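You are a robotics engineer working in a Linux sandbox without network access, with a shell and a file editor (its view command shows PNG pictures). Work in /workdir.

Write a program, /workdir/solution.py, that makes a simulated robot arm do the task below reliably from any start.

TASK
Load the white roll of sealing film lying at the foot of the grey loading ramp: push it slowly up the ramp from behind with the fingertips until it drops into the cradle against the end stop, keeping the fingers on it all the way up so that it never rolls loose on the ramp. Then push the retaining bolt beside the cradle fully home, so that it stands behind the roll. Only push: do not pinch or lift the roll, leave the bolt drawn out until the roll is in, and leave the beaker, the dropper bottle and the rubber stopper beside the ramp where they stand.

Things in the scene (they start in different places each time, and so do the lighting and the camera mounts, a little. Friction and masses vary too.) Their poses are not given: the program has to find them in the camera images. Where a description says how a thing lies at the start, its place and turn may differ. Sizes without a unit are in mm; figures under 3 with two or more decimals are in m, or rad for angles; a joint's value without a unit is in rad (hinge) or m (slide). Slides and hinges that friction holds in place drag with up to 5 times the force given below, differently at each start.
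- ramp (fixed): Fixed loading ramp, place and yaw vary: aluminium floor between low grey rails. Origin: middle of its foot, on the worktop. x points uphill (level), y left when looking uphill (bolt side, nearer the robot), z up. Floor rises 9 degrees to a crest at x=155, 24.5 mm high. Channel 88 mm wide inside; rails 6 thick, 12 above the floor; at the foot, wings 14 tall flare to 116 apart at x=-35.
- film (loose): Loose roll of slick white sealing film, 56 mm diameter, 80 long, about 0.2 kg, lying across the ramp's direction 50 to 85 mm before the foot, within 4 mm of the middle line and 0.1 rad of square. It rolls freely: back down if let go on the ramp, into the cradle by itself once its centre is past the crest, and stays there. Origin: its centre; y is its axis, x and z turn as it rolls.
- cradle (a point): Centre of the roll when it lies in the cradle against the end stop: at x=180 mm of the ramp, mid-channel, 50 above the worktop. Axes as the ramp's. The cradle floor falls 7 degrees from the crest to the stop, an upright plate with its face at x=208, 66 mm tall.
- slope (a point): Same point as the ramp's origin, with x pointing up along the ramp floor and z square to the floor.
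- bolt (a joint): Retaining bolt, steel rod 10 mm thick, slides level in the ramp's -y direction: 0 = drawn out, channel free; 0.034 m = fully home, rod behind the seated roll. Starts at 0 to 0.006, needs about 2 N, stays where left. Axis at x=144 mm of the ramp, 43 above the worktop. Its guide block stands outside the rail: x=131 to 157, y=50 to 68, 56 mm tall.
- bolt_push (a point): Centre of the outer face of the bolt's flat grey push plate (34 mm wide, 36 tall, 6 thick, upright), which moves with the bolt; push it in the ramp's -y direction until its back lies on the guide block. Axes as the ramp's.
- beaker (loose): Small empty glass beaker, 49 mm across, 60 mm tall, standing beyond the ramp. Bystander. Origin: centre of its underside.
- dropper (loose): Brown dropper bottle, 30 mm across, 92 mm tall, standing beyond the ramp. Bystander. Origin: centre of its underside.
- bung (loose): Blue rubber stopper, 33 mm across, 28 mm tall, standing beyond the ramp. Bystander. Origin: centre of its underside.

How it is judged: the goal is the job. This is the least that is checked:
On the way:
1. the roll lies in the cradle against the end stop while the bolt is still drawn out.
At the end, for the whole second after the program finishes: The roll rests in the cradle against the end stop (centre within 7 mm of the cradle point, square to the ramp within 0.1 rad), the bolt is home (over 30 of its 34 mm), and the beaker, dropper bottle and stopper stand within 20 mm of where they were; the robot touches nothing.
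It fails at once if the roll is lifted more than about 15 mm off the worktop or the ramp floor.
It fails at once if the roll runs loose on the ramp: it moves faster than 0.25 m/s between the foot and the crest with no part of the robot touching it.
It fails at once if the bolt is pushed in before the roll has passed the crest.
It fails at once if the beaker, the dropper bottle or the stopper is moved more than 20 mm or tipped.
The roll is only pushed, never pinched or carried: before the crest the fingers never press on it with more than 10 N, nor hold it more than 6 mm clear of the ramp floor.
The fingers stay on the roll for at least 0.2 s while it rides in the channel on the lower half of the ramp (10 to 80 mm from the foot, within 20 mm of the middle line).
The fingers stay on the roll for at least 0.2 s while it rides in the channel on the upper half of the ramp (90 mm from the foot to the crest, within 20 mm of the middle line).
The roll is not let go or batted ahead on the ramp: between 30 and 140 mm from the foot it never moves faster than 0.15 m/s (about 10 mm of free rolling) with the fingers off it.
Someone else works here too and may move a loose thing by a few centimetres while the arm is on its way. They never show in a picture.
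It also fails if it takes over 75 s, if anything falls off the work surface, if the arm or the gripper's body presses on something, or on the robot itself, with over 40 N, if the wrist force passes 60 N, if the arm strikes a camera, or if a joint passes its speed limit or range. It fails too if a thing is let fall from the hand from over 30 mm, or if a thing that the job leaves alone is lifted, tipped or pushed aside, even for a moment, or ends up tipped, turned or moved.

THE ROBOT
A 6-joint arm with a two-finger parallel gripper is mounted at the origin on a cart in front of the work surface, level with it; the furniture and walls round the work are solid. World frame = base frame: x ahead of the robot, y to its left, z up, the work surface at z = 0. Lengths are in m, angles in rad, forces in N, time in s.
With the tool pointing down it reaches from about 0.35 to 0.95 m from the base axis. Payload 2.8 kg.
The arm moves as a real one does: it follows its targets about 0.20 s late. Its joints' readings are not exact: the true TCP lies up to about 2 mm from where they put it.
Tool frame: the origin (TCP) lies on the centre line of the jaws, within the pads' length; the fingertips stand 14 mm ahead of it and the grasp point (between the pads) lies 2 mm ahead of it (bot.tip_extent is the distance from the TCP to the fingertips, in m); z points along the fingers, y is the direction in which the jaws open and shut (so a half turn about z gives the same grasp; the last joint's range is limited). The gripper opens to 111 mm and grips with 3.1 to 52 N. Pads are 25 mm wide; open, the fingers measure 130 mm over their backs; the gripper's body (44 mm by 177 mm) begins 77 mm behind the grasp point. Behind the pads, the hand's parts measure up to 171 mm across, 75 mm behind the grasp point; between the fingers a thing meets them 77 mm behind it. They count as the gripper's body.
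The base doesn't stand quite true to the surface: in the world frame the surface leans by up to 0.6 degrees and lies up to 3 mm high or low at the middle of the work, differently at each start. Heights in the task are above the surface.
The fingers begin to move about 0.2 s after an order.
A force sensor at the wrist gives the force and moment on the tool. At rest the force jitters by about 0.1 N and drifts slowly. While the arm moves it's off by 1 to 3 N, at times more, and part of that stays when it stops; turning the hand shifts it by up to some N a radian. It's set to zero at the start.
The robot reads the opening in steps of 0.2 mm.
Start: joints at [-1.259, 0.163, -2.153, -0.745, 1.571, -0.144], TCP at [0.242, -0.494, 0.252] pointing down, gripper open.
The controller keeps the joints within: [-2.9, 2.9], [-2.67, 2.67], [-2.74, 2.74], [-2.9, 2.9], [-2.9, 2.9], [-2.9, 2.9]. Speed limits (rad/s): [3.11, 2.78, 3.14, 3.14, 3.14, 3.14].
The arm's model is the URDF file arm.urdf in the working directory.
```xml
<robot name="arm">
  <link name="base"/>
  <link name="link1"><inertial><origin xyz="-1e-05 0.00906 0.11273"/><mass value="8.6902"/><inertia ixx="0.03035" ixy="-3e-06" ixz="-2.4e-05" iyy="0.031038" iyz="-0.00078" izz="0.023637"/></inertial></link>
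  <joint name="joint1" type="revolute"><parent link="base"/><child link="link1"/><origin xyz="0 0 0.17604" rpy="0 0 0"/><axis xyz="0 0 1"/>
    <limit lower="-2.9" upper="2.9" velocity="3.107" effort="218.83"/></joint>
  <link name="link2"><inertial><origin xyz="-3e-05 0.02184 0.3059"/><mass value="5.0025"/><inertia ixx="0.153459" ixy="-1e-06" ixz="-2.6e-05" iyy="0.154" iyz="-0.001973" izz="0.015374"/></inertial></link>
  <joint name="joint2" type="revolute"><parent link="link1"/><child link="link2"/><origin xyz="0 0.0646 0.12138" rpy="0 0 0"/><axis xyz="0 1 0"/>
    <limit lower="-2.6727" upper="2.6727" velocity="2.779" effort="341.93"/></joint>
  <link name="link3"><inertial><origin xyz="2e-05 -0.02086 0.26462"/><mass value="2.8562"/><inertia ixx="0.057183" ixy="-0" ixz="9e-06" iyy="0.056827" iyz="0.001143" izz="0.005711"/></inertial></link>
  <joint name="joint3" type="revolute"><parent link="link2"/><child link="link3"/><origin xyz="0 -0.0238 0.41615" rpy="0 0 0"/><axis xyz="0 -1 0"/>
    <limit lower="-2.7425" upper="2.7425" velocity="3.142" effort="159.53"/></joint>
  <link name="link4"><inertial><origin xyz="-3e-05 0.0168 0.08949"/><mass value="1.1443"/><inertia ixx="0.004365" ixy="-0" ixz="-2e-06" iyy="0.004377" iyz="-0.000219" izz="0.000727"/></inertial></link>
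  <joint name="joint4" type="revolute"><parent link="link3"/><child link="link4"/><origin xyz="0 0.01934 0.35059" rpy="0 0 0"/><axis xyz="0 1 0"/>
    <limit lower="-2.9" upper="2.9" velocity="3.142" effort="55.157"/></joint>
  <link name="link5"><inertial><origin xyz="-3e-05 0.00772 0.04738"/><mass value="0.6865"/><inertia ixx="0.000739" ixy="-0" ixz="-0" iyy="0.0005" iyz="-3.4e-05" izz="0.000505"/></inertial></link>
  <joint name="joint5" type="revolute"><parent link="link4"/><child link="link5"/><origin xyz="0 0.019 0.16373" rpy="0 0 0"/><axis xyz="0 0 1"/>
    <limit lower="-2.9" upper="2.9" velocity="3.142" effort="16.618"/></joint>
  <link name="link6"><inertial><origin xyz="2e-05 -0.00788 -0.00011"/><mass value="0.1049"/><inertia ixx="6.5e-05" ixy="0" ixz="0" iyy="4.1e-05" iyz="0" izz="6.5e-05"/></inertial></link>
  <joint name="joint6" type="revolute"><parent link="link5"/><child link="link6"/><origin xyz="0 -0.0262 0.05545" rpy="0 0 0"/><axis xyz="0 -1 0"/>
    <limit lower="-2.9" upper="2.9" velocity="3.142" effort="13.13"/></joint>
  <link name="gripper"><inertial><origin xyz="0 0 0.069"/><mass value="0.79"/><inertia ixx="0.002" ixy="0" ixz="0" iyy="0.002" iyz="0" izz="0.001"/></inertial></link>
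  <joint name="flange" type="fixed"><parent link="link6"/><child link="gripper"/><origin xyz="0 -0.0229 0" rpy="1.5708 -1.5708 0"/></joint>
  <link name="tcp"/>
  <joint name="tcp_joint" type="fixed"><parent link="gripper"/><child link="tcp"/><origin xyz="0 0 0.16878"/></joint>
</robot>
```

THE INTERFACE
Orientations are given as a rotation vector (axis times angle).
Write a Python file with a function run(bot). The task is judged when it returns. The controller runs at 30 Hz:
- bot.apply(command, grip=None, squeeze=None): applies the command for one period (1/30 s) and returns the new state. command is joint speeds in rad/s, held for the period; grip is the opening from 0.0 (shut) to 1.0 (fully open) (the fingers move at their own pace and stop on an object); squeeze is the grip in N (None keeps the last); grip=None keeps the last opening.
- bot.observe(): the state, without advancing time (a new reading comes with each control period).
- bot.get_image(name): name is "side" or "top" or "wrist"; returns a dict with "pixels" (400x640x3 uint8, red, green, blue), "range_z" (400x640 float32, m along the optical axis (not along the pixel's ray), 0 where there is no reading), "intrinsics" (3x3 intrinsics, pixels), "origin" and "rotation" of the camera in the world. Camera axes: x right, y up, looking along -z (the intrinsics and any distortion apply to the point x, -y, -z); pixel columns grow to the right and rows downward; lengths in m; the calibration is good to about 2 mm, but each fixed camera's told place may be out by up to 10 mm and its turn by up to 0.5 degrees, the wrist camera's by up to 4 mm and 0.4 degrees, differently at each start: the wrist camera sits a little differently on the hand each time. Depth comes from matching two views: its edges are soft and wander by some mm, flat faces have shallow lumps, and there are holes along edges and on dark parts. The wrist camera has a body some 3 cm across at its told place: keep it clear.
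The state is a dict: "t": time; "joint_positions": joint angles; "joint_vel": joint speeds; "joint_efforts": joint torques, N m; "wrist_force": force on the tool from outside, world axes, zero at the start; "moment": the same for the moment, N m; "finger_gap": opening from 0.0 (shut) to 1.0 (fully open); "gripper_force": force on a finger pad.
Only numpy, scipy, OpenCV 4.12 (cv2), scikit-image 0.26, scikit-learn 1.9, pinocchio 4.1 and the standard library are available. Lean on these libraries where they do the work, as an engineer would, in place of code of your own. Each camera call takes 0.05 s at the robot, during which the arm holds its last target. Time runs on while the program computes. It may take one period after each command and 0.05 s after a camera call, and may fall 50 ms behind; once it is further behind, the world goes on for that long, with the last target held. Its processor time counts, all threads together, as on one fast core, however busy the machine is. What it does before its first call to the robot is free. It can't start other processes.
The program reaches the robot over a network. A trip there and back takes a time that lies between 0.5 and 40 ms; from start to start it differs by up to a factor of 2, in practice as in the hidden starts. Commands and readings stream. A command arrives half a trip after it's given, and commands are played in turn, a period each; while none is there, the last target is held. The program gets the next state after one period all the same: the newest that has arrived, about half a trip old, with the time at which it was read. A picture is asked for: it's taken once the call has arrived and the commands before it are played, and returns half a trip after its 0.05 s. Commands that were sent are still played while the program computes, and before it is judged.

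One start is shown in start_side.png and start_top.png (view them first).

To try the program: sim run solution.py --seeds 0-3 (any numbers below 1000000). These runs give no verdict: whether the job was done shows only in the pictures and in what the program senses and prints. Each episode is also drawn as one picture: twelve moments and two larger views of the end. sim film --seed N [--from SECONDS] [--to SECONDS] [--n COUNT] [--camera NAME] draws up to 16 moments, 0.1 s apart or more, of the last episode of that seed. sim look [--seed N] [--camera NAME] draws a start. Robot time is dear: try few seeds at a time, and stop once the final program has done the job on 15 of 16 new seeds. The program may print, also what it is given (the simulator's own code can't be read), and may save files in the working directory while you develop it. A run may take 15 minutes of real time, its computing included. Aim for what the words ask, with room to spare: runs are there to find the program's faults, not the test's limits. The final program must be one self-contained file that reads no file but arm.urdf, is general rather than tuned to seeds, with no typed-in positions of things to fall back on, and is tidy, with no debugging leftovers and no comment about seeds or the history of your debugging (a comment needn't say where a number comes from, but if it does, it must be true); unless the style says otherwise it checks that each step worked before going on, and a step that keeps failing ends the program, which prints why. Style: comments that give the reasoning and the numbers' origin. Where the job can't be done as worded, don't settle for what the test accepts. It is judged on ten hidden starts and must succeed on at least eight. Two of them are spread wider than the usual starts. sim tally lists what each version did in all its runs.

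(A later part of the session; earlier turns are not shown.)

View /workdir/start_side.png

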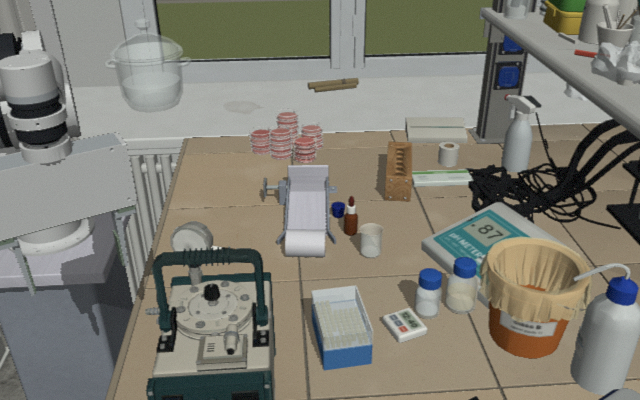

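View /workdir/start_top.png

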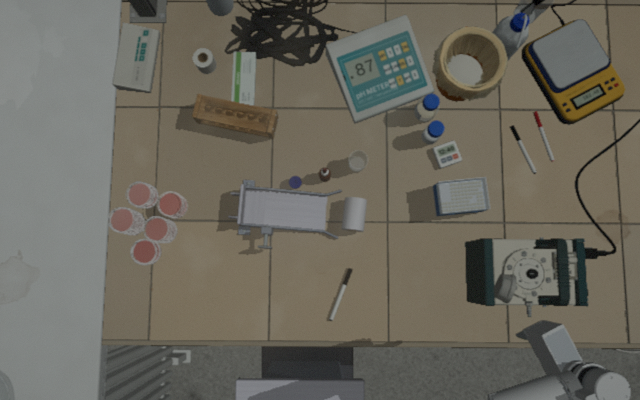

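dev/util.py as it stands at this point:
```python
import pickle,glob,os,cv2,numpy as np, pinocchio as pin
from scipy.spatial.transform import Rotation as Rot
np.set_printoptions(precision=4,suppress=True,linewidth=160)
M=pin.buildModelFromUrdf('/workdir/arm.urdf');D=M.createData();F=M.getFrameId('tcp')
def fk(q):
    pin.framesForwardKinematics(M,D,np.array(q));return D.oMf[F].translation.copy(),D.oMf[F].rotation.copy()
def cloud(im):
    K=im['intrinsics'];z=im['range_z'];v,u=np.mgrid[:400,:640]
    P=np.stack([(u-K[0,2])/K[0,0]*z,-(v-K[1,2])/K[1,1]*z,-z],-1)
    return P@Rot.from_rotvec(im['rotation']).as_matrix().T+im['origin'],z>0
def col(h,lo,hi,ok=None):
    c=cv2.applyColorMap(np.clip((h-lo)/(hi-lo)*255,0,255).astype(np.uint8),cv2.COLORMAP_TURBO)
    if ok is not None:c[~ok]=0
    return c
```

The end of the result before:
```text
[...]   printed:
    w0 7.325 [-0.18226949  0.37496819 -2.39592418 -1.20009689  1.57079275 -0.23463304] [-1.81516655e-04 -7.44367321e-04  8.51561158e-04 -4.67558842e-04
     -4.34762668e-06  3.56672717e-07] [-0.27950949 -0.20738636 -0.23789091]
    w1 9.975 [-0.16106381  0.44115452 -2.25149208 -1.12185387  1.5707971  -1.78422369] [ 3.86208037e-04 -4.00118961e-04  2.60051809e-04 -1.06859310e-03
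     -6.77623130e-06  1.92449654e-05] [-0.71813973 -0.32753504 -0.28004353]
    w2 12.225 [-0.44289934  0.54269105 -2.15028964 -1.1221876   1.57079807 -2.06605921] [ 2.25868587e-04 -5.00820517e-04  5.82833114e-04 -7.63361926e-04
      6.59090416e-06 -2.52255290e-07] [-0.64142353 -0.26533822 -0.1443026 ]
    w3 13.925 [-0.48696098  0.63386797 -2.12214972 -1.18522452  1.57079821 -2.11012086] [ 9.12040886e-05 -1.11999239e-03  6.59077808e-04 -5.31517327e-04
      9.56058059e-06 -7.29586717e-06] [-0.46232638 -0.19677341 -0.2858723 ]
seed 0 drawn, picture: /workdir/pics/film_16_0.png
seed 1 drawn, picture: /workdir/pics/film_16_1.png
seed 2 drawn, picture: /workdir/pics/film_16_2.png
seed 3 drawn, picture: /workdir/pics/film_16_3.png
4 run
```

```bash
cd /workdir; cat > dev/c.py <<'E'
from util import *
fs=sorted(glob.glob('dev/h_*.pkl'),key=os.path.getmtime)
rows=[]
for f in fs:
    d=pickle.load(open(f,'rb'));print(f)
    rows.append(np.hstack([d[n]['pixels'][...,::-1] for n in ('w0','w1','w2')]))
cv2.imwrite('dev/m.png',np.vstack(rows))
d=pickle.load(open(fs[0],'rb'))
o=[]
for n in ('w0','w1','w2','w3'):
    P,ok=cloud(d[n]);o.append(cv2.resize(col(P[...,2],-.01,.08,ok),None,fx=1.5,fy=1.5,interpolation=0))
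cv2.imwrite('dev/w.png',np.vstack([np.hstack(o[:2]),np.hstack(o[2:])]))
E
python3 dev/c.py
```

View /workdir/dev/m.png

View /workdir/dev/w.png

View /workdir/pics/film_16_0.png

```text
dev/h_435086.pkl
dev/h_459026.pkl
dev/h_438565.pkl
dev/h_453167.pkl
```

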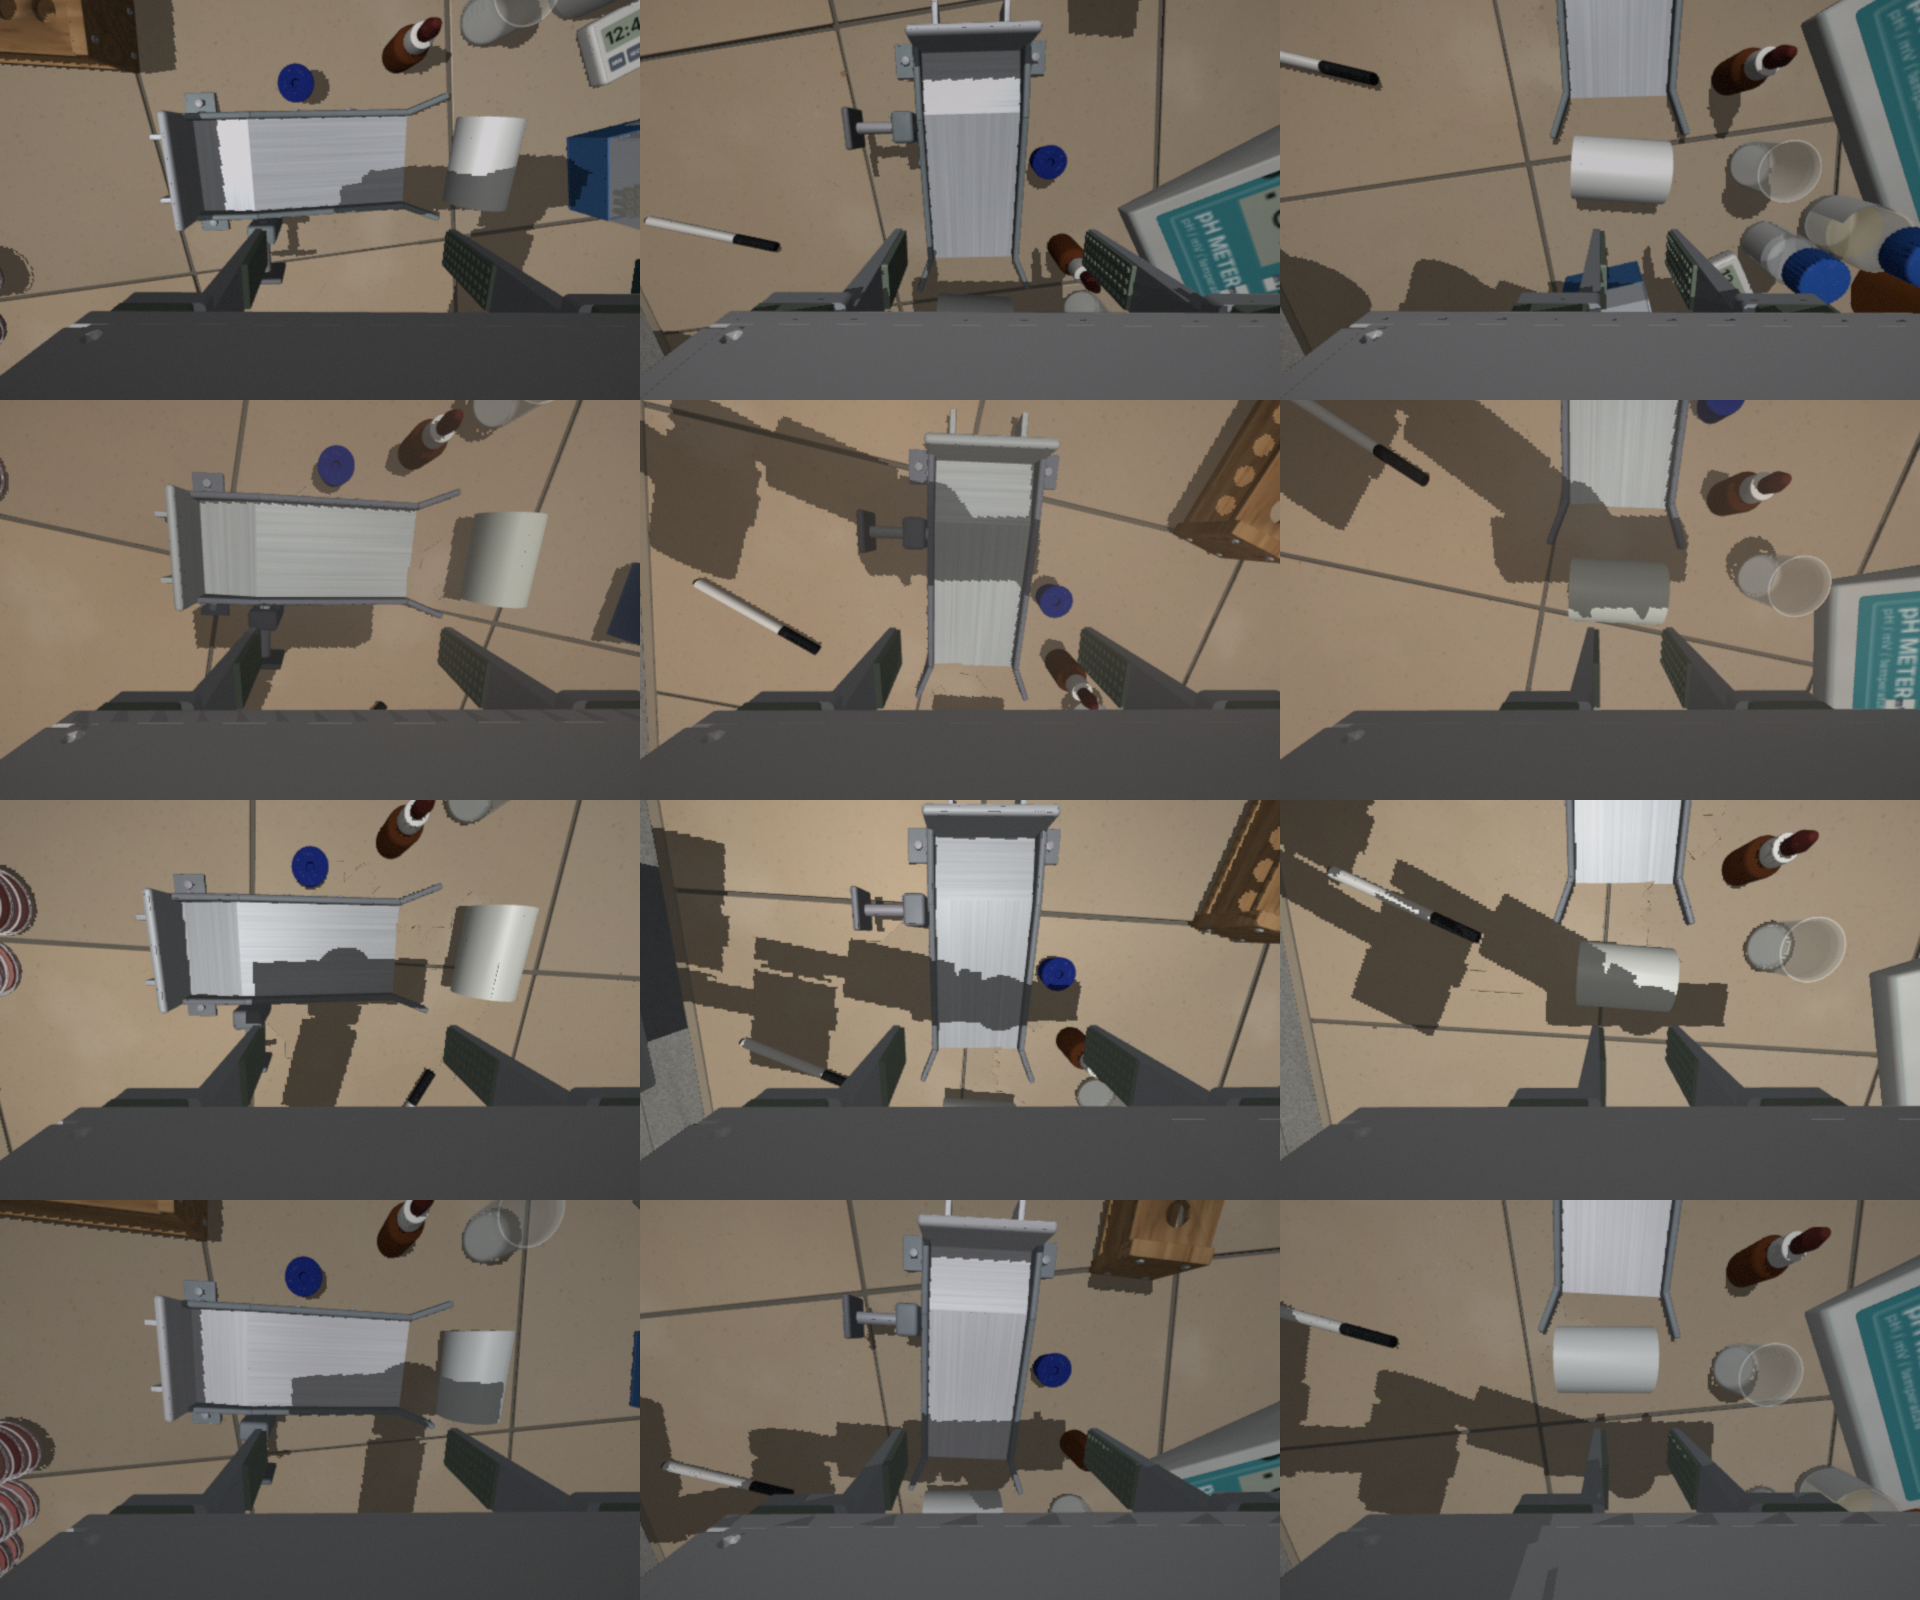

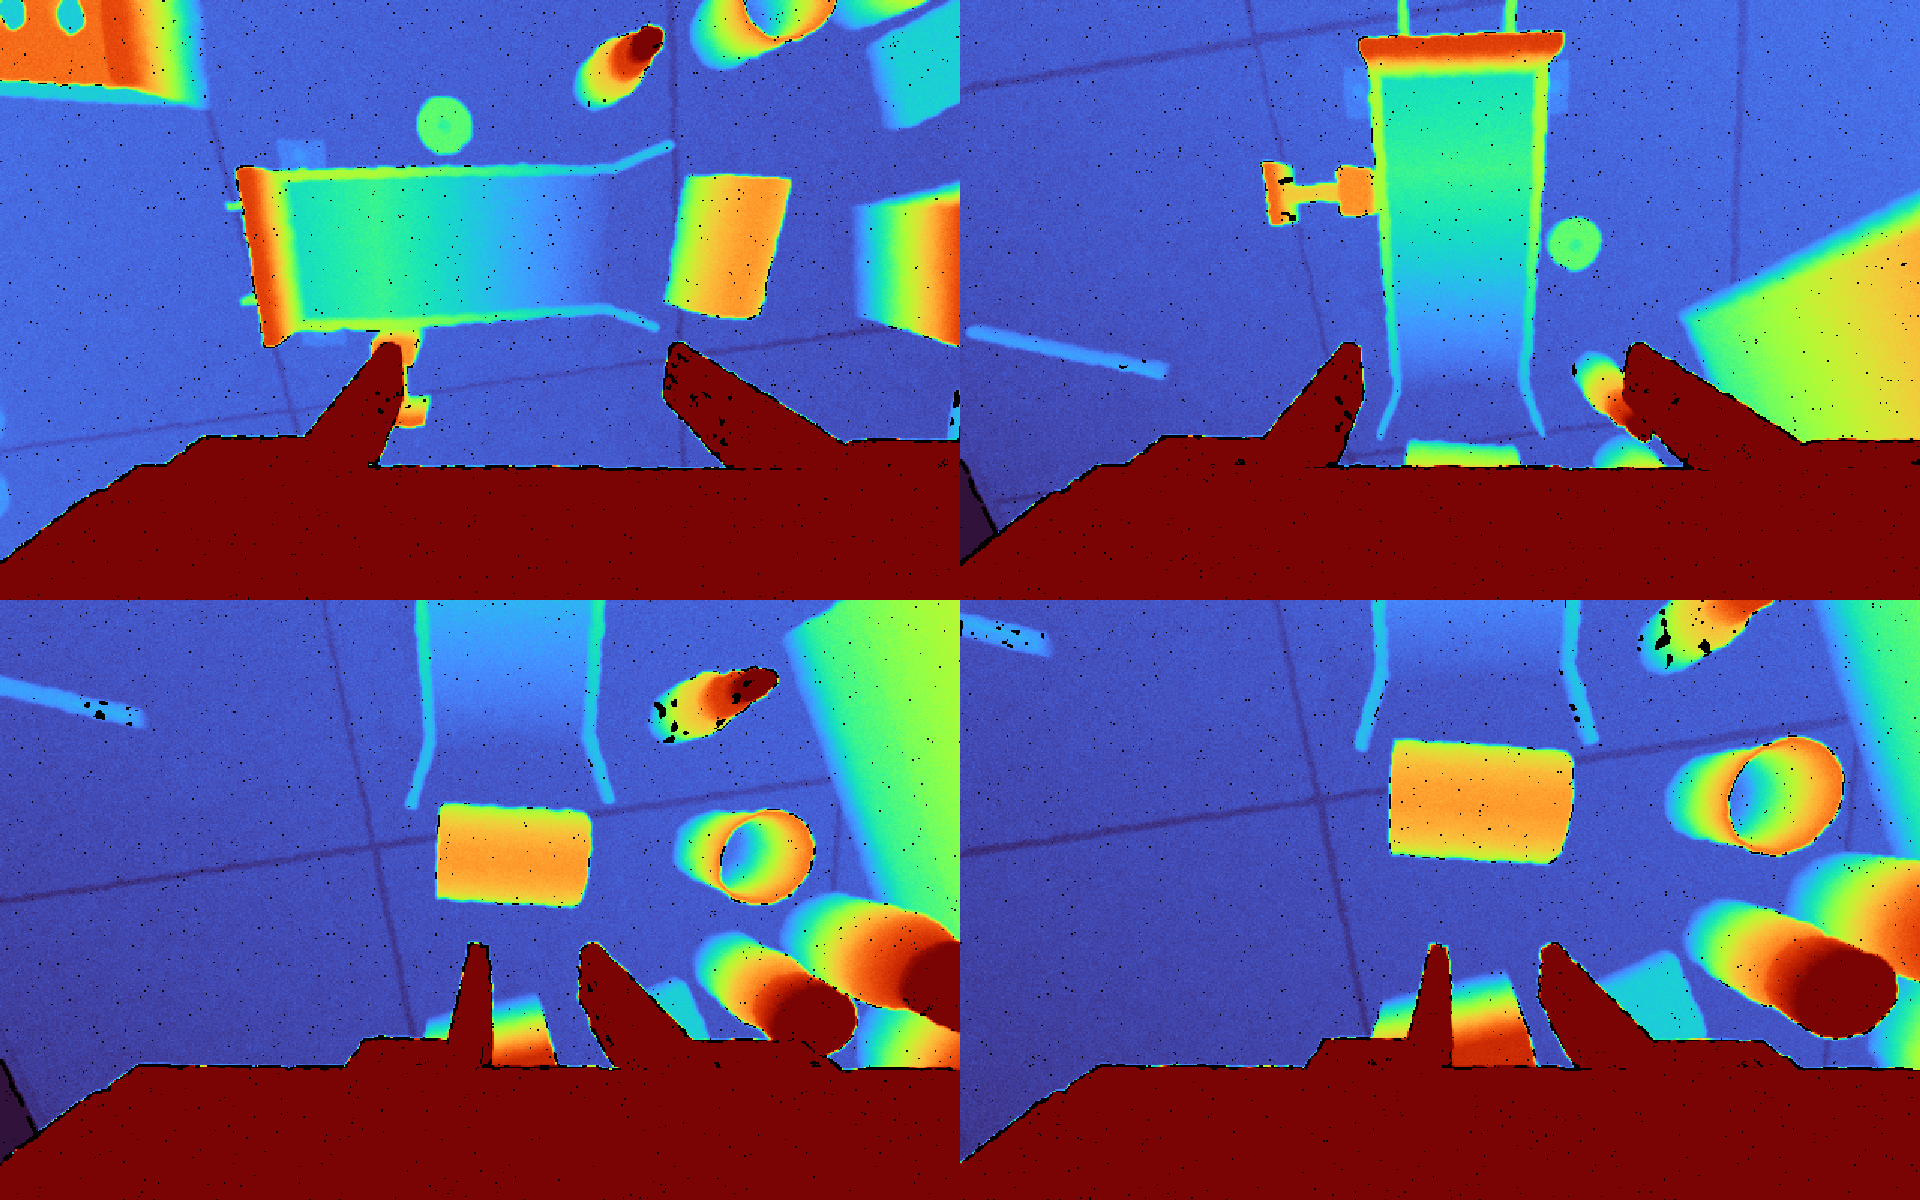

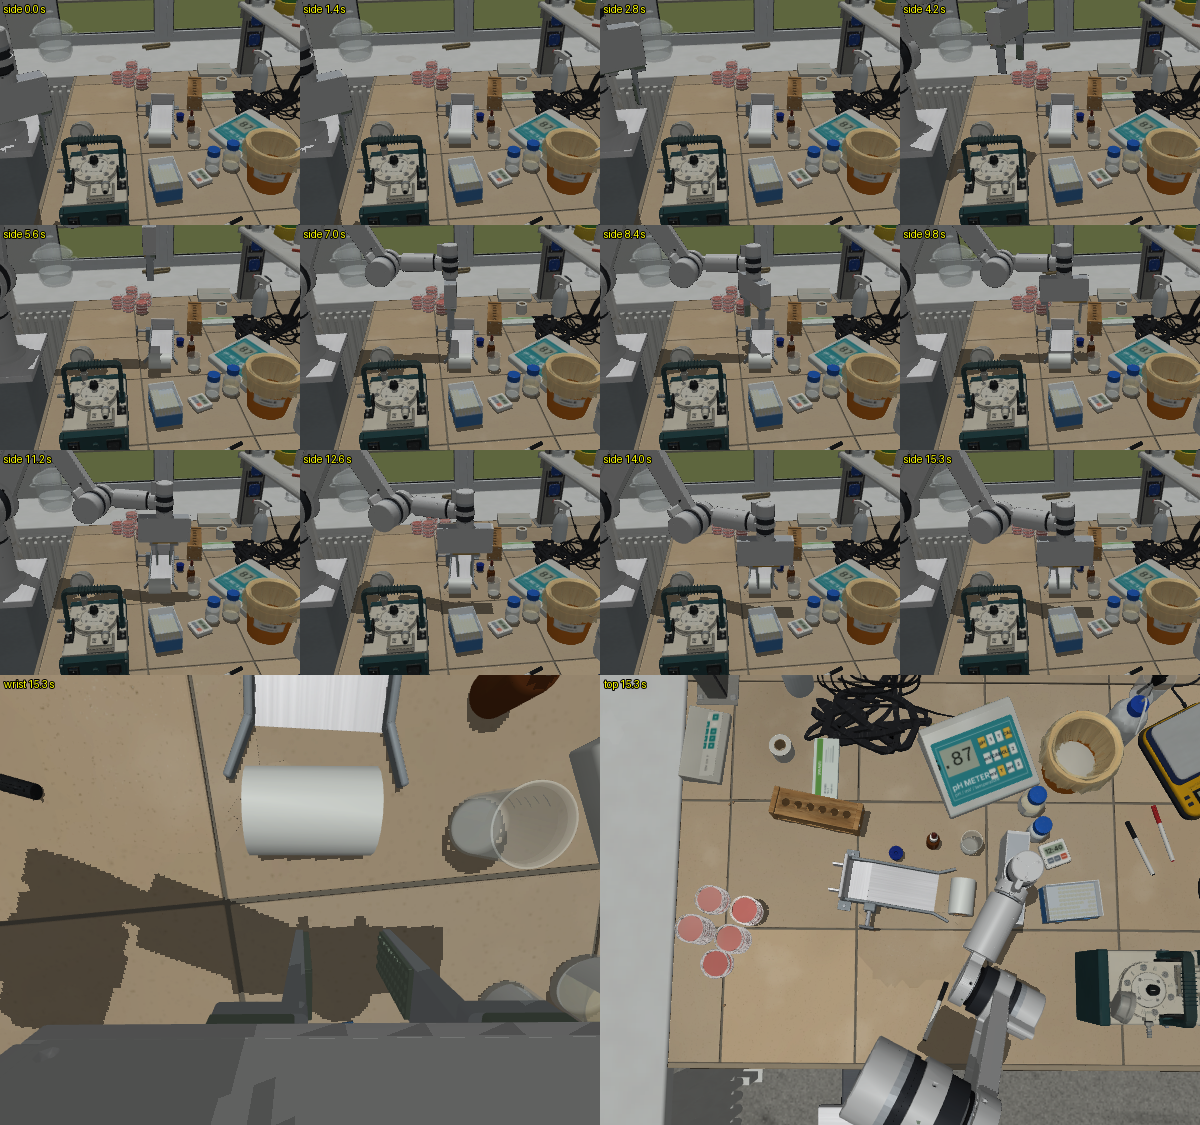

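```bash
cd /workdir; python3 -c "import matplotlib; print(matplotlib.__version__)"; cat > dev/d.py <<'E'
from util import *
fs=sorted(glob.glob('dev/h_*.pkl'),key=os.path.getmtime)
def plot(A,B,rng,s=4,cols=None):
    (a0,a1),(b0,b1)=rng
    im=np.full((int((b1-b0)*s),int((a1-a0)*s),3),255,np.uint8)
    for a in range(int(np.ceil(a0/10))*10,a1,10):cv2.line(im,(int((a-a0)*s),0),(int((a-a0)*s),9999),(200,200,200) if a else (0,0,255))
    for b in range(int(np.ceil(b0/10))*10,b1,10):cv2.line(im,(0,int((b-b0)*s)),(9999,int((b-b0)*s)),(200,200,200) if b else (0,0,255))
    m=(A>a0)&(A<a1)&(B>b0)&(B<b1);im[((B[m]-b0)*s).astype(int),((A[m]-a0)*s).astype(int)]=0 if cols is None else cols[m]
    return im
if __name__=='__main__':
  rows=[]
  for f in fs[:3]:
    d=pickle.load(open(f,'rb'));r=[]
    for n in ('w1','w2'):
        p,R=fk(d[n]['s']['joint_positions']);P,ok=cloud(d[n]);T=((P-p)@R)[ok]*1000;T=T[T[:,2]<30]
        print(d[n]['s']['finger_gap']*111)
        r+=[plot(T[:,1],T[:,2],((-95,95),(-100,30)),4),plot(T[:,0],T[:,2],((-20,30),(-100,30)),4)]
    rows.append(np.hstack(r))
  cv2.imwrite('dev/m.png',np.vstack(rows))
E
python3 dev/d.py
```

View /workdir/dev/m.png

```text
111.02200793078588
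38.80998558038932
111.02200793078588
38.80998558038932
111.02200793078588
38.80998558038932
Traceback (most recent call last):
  File "<string>", line 1, in <module>
    import matplotlib; print(matplotlib.__version__)
    ^^^^^^^^^^^^^^^^^
ModuleNotFoundError: No module named 'matplotlib'
```

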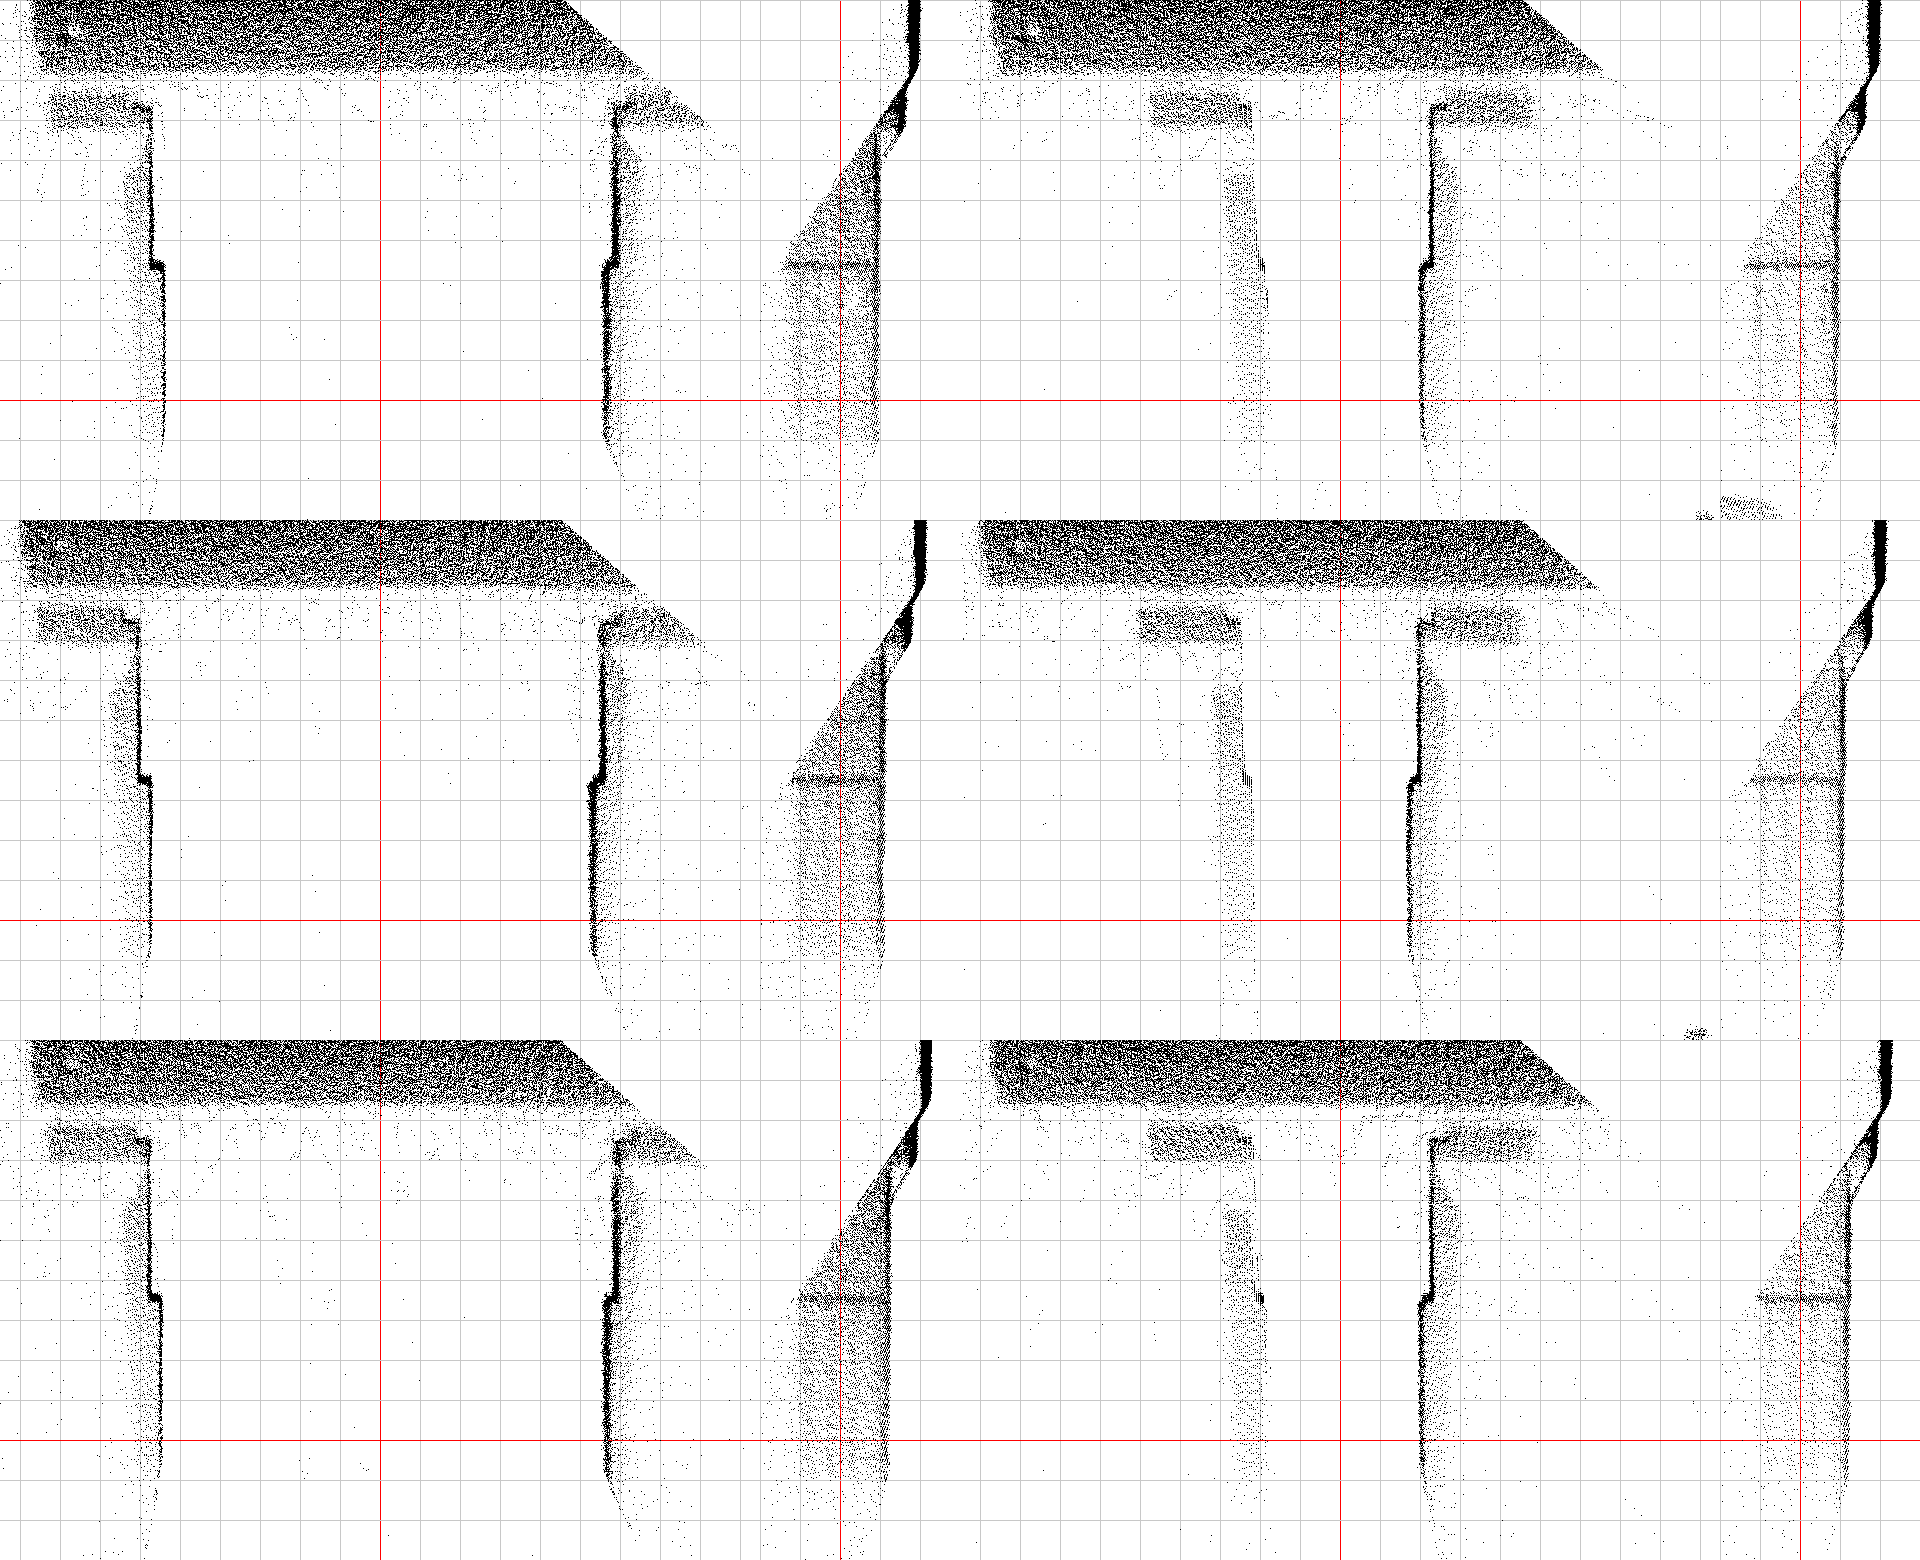

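```bash
cd /workdir; cat > dev/fit.py <<'E'
import cv2, numpy as np, pinocchio as pin
from scipy.spatial.transform import Rotation
from scipy.optimize import least_squares
from sklearn.cluster import DBSCAN
def floor_height(x):
    return np.interp(x,[0,.155,.208],[0,.0245,.018])
def box(*axes):
    d=np.stack([np.maximum(lo-v,v-hi) for v,lo,hi in axes])
    return np.linalg.norm(np.maximum(d,0),axis=0)+np.minimum(d.max(0),0)
def ramp_distance(p):
    x,y,z=p.T;up=z-floor_height(x);ay=abs(y)
    return np.min([box((x,0,.208),(ay,-1,.05),(up,-1,0)),
      box((x,0,.208),(ay,.044,.05),(up,-1,.012)),
      box((x,-.035,0),(ay+.4*x,.044,.05),(z,-1,.014)),
      box((x,.208,.214),(ay,-1,.05),(z,-1,.066)),
      box((x,.131,.157),(y,.05,.068),(z,-1,.056))],0)
def planar(x,y,z,yaw):return pin.SE3(pin.rpy.rpyToMatrix(0,0,yaw),np.array([x,y,z],float))
def into(T,p):return (p-T.translation)@T.rotation
def thin(p,n):return p[::len(p)//n+1]
def level(T,P):
    p=thin(into(T,P),20000);p=p[(np.hypot(p[:,0]-.05,p[:,1])<.25)]
    A=np.c_[p[:,:2],np.ones(len(p))];h=p[:,2]-np.median(p[abs(p[:,2])<.02,2])
    for t in(.006,.003,.002,.002):
        m=abs(h)<t;c=np.linalg.lstsq(A[m],p[m,2],rcond=None)[0];h=p[:,2]-A@c
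    return T*pin.SE3(pin.rpy.rpyToMatrix(c[1],-c[0],0),np.array([0,0,c[2]]))
def refine(T,P):
    T=level(T,P)
    for margin,scale in((.025,.004),(.004,.001)):
        p=into(T,P);p=p[(p[:,2]>.005)&(p[:,2]<.07)&(p[:,0]>-.04)&(p[:,0]<.25)&(abs(p[:,1])<.1)]
        p=thin(p,6000);p=p[ramp_distance(p)<margin]
        r=least_squares(lambda v:ramp_distance(into(planar(*v),p)),np.zeros(4),loss='cauchy',f_scale=scale,x_scale=[1,1,1,10])
        T=T*planar(r.x[0],r.x[1],0,r.x[3])
    return T,r.x[2],np.mean(abs(r.fun)<.0015),len(p)
def roll(p,x0,x1):
    p=p[(p[:,0]>x0)&(p[:,0]<x1)&(abs(p[:,1])<.11)]
    up=p[:,2]-floor_height(p[:,0])
    p=thin(p[(up>.04)&(up<.062)],3000)
    lab=DBSCAN(.004,min_samples=6).fit_predict(p);out=[]
    for k in range(lab.max()+1):
        c=p[lab==k]
        if len(c)<100:continue
        m=c.mean(0);ax=np.linalg.svd(c[:,:2]-m[:2],full_matrices=False)[2][0]
        def res(v):
            l=into(planar(v[0],m[1],v[1],v[2]),c);return np.hypot(l[:,0],l[:,2])-.028
        r=least_squares(res,[m[0],floor_height(m[0])+.028,np.arctan(-ax[0]/ax[1])],loss='cauchy',f_scale=.001,x_scale=[1,1,30])
        F=planar(r.x[0],m[1],r.x[1],r.x[2]);ok=abs(r.fun)<.0015
        lo,hi=np.percentile(into(F,c[ok])[:,1],[1,99])
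        out.append((*F.act(np.array([0,(lo+hi)/2,0]))*1000,r.x[2],(hi-lo)*1000,ok.mean(),len(c)))
    return np.array(out)
E
cat > dev/e.py <<'E'
from util import *
from fit import *
from d import plot
import time
rng=np.random.default_rng(0)
rows=[]
for f in sorted(glob.glob('dev/h_*.pkl'),key=os.path.getmtime):
    d=pickle.load(open(f,'rb'));b=d['b'];print(f,b)
    for n in('w1','w0'):
      P,ok=cloud(d[n]);P=P[ok]
      for k in range(4 if n=='w1' else 1):
        e=rng.uniform(-1,1,3)*[.02,.02,.06]*(k>0);t=time.process_time()
        T,dz,fr,nn=refine(planar(b[1]+e[0],b[2]+e[1],0,b[3]+e[2]),P)
        print(n,T.translation,pin.rpy.matrixToRpy(T.rotation),'%.4f %.2f %d %.2f'%(dz,fr,nn,time.process_time()-t))
      if n=='w1':T1=T;p=into(T,P)*1000
    p=p[(p[:,2]>3)&(p[:,2]<75)&(abs(p[:,1]-20)<100)]
    c=col(p[:,2][:,None],0,70)[:,0]
    rows.append(np.hstack([plot(p[:,0],p[:,1],((-50,240),(-70,120)),3,c),plot(p[:,0],-p[:,2],((-50,240),(-120,70)),3),plot(p[:,1],-p[:,2],((-70,120),(-120,70)),3)]))
    for n in('w0','w2','w3'):
      P,ok=cloud(d[n]);print(n,roll(into(T1,P[ok]),-.17,.02))
    P,ok=cloud(d['top']);m=ok&(P[...,0]>.33)&(P[...,0]<.7)&(P[...,1]>-.42)&(P[...,1]<.3);print('max h',P[m][:,2].max())
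cv2.imwrite('dev/m.png',np.vstack(rows[:2]))
E
OMP_NUM_THREADS=1 python3 dev/e.py
```

View /workdir/dev/m.png

```text
dev/h_435086.pkl [ 0.0055  0.6468 -0.1646  1.4137]
w1 [ 0.6411 -0.1745 -0.0009] [-0.0051 -0.0077  1.4417] 0.0002 0.94 4964 0.17
w1 [ 0.641  -0.1745 -0.0009] [-0.0052 -0.0076  1.442 ] 0.0002 0.94 4148 0.14
w1 [ 0.641  -0.1745 -0.0009] [-0.0051 -0.0077  1.4415] 0.0002 0.94 4971 0.12
w1 [ 0.6411 -0.1744 -0.0009] [-0.005  -0.0077  1.441 ] 0.0001 0.94 4960 0.18
w0 [ 0.6352 -0.1779 -0.0008] [-0.0014 -0.0052  1.4393] -0.0003 0.85 4736 0.15
w0 [[ -36.5039  -79.2718   48.4291    1.0203   21.1267    0.8224  152.    ]
 [ -61.7031    6.8952   28.0378   -0.0972   75.811     0.9433 1639.    ]
 [-139.8416    8.2969   50.257     0.1855   35.1593    0.8438  365.    ]]
w2 [[  18.9372 -115.558    49.2415   -1.1658   21.9221    0.416   250.    ]
 [ -64.3337    0.0554   27.6706   -0.0916   76.2486    0.9817 1911.    ]
 [ -62.7058  -79.3397   48.7734    1.5272   21.5935    0.7899  138.    ]
 [-194.595   -15.0188   49.7748    0.2151   20.6015    0.913   115.    ]]
w3 [[  20.8386 -109.2323   33.9485   -4.0417   17.5743    0.4552  279.    ]
 [ -64.2404    0.2752   27.558    -0.0909   75.956     0.978  2093.    ]
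 [ -63.6041  -78.8759   48.2072    1.5381   20.911     0.7006  177.    ]]
max h 0.27476053582609117
dev/h_459026.pkl [ 0.005   0.5949 -0.0916  1.7802]
w1 [ 0.5946 -0.1119  0.002 ] [0.008  0.0008 1.7449] 0.0001 0.95 4848 0.12
w1 [ 0.5945 -0.1119  0.002 ] [0.0079 0.0008 1.7449] 0.0001 0.94 4851 0.10
w1 [ 0.5946 -0.1119  0.002 ] [0.0078 0.0009 1.7447] 0.0001 0.94 4842 0.15
w1 [ 0.5946 -0.1119  0.002 ] [0.008  0.0008 1.7449] 0.0001 0.94 4842 0.17
w0 [ 0.5947 -0.1131  0.0016] [ 0.0093 -0.003   1.7439] -0.0003 0.82 5038 0.12
w0 [[  19.5203 -110.8958   46.3084   -1.2622   16.6918    0.5373  134.    ]
 [ -68.9051   -0.7706   26.9377   -0.0185   75.7782    0.9406 2510.    ]]
w2 [[  10.0756 -101.9037   24.1618   -1.5709   18.858     0.3923  260.    ]
 [ -74.0063   -1.7438   27.1977   -0.0223   75.7304    0.9774 1818.    ]]
w3 [[   9.4004  -99.8859   22.5861   -4.7125   18.6896    0.3659  358.    ]
 [ -74.0394   -1.7401   26.9505   -0.0167   76.4024    0.9839 1993.    ]]
max h 0.27515766974439804
dev/h_438565.pkl [ 0.0059  0.5578 -0.0698  1.6232]
w1 [ 0.5589 -0.0685 -0.0019] [-0.0087 -0.0006  1.6156] 0.0004 0.94 5215 0.11
w1 [ 0.559  -0.0684 -0.0019] [-0.0086 -0.0007  1.6156] 0.0004 0.95 5221 0.11
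w1 [ 0.5588 -0.0738 -0.0019] [-0.0087 -0.0007  1.6138] 0.0000 0.83 5164 0.13
w1 [ 0.5589 -0.0685 -0.0019] [-0.0087 -0.0006  1.6155] 0.0004 0.95 5214 0.11
w0 [ 0.5574 -0.0683 -0.0023] [-0.0086 -0.0063  1.6137] 0.0004 0.95 5087 0.10
w0 [[  10.7515 -117.8477   44.7532    1.565    18.0552    0.4549  233.    ]
 [ -82.5918    0.446    27.2161   -0.0733   76.2437    0.9496 2479.    ]]
w2 [[  21.7961 -117.2434   48.7385   -0.984    22.3606    0.3878  312.    ]
 [ -82.5956   -1.6608   27.8071   -0.0687   76.0114    0.9787 1877.    ]]
w3 [[  21.6811 -106.3373   29.0983   -0.3966   17.3639    0.7914  163.    ]
 [ -82.4361   -2.0804   27.7514   -0.0691   76.4965    0.9803 2082.    ]]
max h 0.26294307316973575
dev/h_453167.pkl [ 0.0061  0.6405 -0.0974  1.4661]
w1 [ 0.6285 -0.1103  0.0033] [ 0.0053 -0.0044  1.422 ] -0.0000 0.83 4281 0.15
w1 [ 0.629  -0.1052  0.0033] [ 0.0052 -0.0043  1.4204] 0.0003 0.94 4332 0.16
w1 [ 0.6291 -0.1052  0.0033] [ 0.0052 -0.0043  1.4209] 0.0003 0.95 4334 0.11
w1 [ 0.6287 -0.1104  0.0033] [ 0.0053 -0.0044  1.4233] -0.0001 0.83 4280 0.16
w0 [ 0.6242 -0.1085  0.0026] [ 0.002  -0.0124  1.4177] -0.0002 0.85 4198 0.14
w0 [[ -57.1689 -113.9246   29.5166   -2.0849   40.0359    0.2921  445.    ]
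 [ -50.2226    8.0802   26.8194    0.0406   76.0055    0.9556 2411.    ]]
w2 [[ -51.7968    2.8358   27.6749    0.0415   76.1788    0.975  2076.    ]
 [ -55.068  -128.0802   48.7619    1.5734   24.8702    0.4412  170.    ]]
w3 [[ -51.7227    2.5095   27.7181    0.0392   76.8639    0.9818 2310.    ]
 [ -55.1819 -128.2774   51.142     1.5331   25.5639    0.4255  235.    ]]
max h 0.27267340156430353
```

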